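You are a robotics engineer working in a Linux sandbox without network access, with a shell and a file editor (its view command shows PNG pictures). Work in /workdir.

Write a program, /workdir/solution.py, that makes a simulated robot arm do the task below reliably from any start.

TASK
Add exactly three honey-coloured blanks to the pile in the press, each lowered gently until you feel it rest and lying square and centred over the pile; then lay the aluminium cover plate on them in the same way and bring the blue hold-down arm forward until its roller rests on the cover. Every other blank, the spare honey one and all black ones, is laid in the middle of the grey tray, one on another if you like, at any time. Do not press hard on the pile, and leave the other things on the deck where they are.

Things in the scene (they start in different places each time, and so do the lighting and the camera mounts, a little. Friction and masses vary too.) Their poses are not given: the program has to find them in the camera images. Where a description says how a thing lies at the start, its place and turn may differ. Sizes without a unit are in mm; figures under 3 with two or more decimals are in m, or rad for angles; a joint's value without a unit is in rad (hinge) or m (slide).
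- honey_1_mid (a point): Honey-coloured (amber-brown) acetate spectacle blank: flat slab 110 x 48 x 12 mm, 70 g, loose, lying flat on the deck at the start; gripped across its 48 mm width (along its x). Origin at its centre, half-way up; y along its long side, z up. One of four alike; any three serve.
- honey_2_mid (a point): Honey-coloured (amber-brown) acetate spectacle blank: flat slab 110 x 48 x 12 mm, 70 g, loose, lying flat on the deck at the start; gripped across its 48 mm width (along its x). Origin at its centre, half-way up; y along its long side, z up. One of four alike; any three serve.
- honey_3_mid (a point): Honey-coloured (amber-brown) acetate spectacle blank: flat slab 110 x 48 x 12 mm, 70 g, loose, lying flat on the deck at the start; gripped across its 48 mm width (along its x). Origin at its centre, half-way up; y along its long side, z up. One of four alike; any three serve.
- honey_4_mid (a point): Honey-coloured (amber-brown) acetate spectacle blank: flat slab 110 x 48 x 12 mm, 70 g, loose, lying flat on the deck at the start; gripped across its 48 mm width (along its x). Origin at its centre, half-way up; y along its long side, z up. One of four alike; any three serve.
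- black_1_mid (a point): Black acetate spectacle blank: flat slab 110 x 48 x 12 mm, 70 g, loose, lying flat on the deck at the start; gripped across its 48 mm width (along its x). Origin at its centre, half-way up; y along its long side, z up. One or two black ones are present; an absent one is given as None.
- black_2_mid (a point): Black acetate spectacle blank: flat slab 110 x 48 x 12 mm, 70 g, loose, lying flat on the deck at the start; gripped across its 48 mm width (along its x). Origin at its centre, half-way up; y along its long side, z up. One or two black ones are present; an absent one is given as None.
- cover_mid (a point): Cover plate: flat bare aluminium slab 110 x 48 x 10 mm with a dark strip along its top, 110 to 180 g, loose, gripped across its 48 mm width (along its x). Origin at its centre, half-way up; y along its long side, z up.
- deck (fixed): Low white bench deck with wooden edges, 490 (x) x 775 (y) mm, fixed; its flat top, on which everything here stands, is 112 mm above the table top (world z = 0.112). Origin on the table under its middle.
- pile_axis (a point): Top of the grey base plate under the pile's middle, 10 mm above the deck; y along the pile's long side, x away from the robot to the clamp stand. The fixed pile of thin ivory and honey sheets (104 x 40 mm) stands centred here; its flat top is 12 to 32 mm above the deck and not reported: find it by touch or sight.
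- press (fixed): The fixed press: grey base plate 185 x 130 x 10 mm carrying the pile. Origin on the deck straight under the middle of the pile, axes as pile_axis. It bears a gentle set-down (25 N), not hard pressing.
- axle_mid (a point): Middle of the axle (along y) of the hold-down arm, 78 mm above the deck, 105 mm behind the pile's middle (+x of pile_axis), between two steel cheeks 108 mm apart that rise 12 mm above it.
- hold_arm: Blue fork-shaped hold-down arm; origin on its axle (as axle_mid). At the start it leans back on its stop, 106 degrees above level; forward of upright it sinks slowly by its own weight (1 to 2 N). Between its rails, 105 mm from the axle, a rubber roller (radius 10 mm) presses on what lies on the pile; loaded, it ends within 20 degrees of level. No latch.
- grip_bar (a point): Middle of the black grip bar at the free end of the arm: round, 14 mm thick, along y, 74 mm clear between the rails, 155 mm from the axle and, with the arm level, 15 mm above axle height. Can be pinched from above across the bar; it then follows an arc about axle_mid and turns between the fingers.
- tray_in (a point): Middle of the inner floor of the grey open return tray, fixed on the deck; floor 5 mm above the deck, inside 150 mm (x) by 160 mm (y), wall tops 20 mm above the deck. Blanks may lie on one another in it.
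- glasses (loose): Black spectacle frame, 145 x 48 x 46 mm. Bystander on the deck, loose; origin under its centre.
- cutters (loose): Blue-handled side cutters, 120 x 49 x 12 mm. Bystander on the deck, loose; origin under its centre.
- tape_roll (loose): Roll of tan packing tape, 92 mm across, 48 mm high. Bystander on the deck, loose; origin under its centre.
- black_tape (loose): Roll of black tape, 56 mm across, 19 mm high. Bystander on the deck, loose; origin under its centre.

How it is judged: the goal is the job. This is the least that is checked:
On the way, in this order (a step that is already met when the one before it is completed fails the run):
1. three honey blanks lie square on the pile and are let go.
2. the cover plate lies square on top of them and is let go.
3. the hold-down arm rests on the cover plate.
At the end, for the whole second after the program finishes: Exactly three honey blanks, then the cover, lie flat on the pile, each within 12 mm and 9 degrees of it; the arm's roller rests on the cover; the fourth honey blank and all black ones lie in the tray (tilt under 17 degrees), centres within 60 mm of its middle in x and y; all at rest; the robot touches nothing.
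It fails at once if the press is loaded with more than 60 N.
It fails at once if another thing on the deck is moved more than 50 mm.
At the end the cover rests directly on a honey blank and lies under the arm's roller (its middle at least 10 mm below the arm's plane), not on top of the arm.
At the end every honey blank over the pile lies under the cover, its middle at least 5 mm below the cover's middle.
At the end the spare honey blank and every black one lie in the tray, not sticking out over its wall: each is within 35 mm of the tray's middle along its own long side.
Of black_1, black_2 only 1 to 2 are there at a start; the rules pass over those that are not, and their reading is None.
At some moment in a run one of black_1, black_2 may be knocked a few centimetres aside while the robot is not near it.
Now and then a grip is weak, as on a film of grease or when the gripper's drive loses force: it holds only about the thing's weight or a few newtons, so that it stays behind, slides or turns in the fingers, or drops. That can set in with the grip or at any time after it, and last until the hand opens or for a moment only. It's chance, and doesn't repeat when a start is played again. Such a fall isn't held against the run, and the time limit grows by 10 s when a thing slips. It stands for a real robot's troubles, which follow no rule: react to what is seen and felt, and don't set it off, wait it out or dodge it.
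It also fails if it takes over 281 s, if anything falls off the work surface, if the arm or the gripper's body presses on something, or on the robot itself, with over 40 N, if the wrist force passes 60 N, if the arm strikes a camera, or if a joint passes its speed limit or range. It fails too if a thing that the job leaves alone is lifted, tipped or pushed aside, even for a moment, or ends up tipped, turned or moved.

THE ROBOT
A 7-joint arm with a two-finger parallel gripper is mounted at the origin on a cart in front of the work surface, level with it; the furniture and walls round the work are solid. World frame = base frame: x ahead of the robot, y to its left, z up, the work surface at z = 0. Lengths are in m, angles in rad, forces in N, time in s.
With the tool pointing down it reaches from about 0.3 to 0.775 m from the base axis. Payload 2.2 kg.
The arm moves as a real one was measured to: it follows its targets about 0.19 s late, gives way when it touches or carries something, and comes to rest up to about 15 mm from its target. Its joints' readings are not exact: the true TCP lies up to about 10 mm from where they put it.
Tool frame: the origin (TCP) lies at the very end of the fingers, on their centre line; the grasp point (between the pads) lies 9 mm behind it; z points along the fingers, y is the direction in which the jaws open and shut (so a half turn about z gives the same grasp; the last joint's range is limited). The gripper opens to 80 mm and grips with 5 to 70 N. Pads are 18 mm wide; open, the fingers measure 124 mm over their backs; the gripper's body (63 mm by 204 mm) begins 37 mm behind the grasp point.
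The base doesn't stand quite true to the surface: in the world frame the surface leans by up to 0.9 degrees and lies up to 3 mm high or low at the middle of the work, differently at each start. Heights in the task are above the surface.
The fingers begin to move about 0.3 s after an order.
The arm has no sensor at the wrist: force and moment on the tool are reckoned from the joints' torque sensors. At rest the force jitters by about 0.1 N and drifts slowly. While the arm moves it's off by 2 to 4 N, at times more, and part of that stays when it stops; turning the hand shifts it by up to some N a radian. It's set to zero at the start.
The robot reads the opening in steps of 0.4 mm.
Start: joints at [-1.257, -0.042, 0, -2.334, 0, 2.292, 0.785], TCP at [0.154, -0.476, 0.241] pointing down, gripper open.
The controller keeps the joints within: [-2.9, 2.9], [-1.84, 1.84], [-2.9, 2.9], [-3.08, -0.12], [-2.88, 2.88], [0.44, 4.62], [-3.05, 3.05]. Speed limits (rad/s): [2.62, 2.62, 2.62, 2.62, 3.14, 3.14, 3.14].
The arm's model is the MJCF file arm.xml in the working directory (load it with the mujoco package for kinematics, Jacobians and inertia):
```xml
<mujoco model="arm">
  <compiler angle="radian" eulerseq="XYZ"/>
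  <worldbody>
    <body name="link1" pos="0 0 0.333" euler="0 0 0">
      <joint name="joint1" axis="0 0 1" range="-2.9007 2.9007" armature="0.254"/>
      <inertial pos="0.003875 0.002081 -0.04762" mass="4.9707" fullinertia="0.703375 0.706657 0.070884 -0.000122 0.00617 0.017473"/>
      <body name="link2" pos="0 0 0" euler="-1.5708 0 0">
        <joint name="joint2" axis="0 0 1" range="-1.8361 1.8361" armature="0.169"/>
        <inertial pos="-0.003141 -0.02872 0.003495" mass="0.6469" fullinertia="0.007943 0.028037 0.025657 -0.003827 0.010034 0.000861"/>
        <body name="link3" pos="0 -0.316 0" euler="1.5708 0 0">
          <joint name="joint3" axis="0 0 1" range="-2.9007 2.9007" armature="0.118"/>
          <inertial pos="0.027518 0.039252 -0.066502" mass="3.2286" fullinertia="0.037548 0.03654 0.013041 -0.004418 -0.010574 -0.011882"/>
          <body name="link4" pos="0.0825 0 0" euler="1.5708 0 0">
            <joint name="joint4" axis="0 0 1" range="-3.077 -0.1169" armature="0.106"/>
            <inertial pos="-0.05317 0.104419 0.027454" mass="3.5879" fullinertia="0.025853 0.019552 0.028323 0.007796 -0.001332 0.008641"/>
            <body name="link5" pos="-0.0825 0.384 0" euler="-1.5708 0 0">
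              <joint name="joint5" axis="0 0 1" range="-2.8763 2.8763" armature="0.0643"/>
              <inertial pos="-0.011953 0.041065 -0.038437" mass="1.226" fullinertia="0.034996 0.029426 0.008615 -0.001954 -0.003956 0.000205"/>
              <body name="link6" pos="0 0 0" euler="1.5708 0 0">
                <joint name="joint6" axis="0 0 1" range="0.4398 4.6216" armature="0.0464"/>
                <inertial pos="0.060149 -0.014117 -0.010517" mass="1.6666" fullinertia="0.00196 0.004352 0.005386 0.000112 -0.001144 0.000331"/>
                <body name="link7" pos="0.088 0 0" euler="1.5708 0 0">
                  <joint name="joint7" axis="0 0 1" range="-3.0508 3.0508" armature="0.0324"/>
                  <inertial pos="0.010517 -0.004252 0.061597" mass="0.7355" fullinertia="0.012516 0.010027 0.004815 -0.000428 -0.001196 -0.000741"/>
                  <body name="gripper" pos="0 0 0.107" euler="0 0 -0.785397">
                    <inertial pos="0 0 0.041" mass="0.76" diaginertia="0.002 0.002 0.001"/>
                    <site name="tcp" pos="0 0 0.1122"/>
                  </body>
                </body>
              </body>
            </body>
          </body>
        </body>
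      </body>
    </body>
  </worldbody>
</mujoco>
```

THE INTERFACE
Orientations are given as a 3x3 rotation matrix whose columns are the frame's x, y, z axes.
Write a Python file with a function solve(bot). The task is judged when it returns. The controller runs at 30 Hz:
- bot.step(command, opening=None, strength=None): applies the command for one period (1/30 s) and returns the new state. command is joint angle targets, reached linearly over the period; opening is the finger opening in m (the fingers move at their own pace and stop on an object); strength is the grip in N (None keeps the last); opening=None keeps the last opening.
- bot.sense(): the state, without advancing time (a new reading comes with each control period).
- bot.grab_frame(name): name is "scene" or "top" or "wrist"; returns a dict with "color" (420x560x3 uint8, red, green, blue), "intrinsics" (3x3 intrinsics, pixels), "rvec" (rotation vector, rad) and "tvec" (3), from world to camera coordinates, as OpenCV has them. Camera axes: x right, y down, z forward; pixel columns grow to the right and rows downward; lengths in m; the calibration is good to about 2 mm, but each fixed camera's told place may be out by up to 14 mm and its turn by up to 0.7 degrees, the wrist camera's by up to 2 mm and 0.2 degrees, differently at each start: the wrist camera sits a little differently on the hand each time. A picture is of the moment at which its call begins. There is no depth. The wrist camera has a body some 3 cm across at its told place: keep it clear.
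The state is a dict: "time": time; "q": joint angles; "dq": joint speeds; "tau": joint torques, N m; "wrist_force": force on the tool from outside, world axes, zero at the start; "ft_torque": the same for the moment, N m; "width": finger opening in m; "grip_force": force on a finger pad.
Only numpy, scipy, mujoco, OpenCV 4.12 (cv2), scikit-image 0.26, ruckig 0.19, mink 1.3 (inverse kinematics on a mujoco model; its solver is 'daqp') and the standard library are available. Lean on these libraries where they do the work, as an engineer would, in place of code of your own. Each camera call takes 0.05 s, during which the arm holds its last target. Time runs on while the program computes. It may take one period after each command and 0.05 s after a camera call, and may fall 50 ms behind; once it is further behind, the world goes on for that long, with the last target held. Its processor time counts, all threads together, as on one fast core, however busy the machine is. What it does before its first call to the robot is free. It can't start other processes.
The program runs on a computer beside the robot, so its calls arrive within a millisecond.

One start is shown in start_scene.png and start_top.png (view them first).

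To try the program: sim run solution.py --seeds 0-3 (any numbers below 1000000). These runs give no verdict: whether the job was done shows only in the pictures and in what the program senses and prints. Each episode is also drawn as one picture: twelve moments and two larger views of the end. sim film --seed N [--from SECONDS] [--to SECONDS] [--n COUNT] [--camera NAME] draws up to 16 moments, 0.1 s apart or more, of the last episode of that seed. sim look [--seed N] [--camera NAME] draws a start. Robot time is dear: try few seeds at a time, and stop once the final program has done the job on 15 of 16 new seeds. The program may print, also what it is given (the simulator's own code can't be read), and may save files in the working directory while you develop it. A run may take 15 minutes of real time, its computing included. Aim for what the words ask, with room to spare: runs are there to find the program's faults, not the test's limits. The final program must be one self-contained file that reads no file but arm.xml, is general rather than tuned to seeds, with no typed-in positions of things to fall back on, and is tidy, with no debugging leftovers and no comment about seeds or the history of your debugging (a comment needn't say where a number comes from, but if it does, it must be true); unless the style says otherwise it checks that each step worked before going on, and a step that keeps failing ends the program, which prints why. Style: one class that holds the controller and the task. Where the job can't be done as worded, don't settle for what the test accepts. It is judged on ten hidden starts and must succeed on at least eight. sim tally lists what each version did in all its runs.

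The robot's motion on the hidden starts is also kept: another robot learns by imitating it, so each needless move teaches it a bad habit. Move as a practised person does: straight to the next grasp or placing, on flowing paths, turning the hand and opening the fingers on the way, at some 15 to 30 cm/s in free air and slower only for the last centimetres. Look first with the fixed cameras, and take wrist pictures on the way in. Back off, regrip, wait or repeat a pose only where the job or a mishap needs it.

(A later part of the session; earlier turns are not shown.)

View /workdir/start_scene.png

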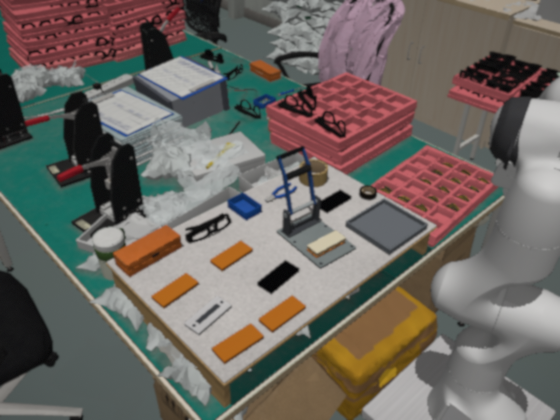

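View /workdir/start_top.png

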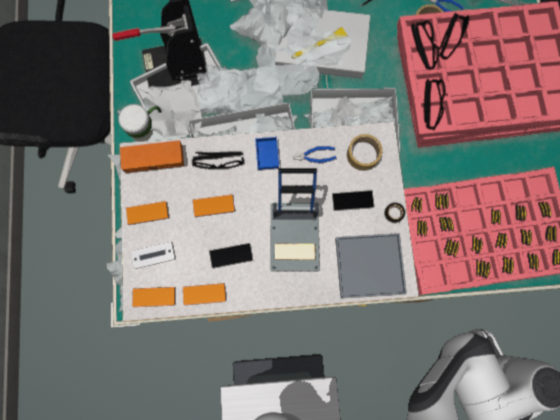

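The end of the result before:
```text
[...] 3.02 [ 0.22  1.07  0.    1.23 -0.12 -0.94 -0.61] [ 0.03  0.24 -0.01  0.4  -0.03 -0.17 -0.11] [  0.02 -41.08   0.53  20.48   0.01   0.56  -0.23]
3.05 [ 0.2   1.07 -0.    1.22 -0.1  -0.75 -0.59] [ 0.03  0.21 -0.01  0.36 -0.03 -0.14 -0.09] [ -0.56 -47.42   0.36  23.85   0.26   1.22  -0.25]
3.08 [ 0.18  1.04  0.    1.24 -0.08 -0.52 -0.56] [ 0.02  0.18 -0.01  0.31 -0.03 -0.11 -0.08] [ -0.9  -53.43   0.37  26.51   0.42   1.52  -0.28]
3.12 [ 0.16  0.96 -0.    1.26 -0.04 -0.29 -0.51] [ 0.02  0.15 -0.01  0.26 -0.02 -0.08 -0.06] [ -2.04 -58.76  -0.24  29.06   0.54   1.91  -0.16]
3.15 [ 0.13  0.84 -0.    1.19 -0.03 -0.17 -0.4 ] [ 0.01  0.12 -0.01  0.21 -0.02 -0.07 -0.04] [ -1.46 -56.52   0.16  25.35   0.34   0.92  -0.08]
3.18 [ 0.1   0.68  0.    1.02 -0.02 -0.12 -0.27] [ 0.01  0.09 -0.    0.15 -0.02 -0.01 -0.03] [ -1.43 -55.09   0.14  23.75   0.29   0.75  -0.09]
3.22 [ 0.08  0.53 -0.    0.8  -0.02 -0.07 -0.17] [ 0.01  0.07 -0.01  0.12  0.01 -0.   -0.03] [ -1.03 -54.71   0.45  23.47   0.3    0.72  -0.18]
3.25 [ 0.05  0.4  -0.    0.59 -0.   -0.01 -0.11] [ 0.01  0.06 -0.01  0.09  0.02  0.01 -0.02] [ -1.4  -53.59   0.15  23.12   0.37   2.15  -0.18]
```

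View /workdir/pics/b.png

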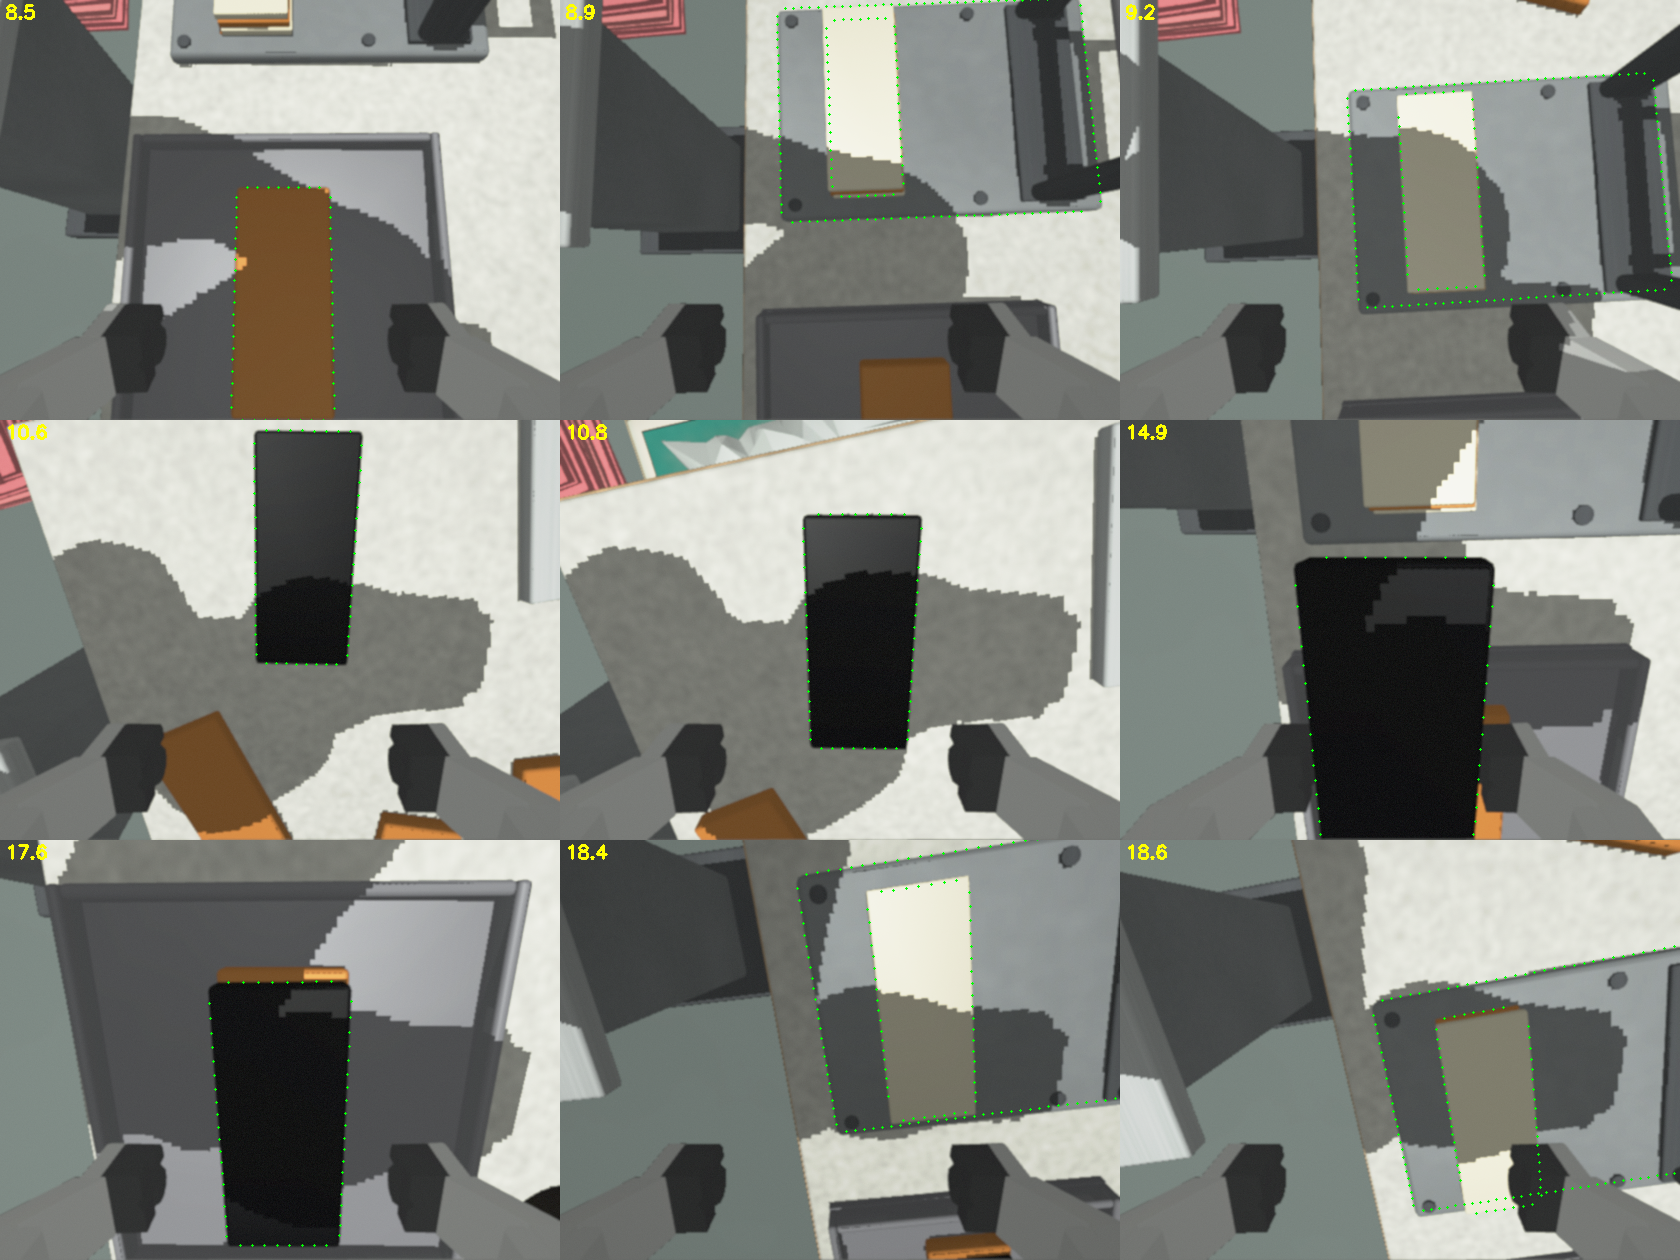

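```bash
cd /workdir; sim film --seed 0 --from 48.7 --to 51.3 --n 16 --camera scene; sim film --seed 3 --from 38.4 --to 41.2 --n 16 --camera scene;  python - <<'E'
import pickle,numpy as np,cv2,glob
out=[]
for r in('r24891809','r24885807'):
    d=pickle.load(open('data/%s.pkl'%r,'rb'));f=d['frames']
    out.append(np.hstack([cv2.resize(f[-3][2]['color'][210:320,310:430],(720,660),interpolation=cv2.INTER_CUBIC),cv2.resize(f[-2][2]['color'][175:285,325:445],(720,660),interpolation=cv2.INTER_CUBIC)]))
cv2.imwrite('pics/a.png',(255*(np.vstack(out)[:,:,::-1]/255.)**.6).astype(np.uint8))
fs=sorted(glob.glob('pics/part_*'))[-2:];out=[]
for p in fs:
    im=cv2.imread(p);t=[im[r*225+90:r*225+150,c*300+170:c*300+245] for r in range(4) for c in range(4)]
    out+= [np.hstack(t[:8]),np.hstack(t[8:])]
cv2.imwrite('pics/b.png',cv2.resize(np.vstack(out),None,fx=3,fy=3,interpolation=cv2.INTER_CUBIC));print(fs)
E
```

View /workdir/pics/a.png

View /workdir/pics/b.png

```text
picture: /workdir/pics/part_2_0.png
picture: /workdir/pics/part_3_3.png
['pics/part_2_0.png', 'pics/part_3_3.png']
```

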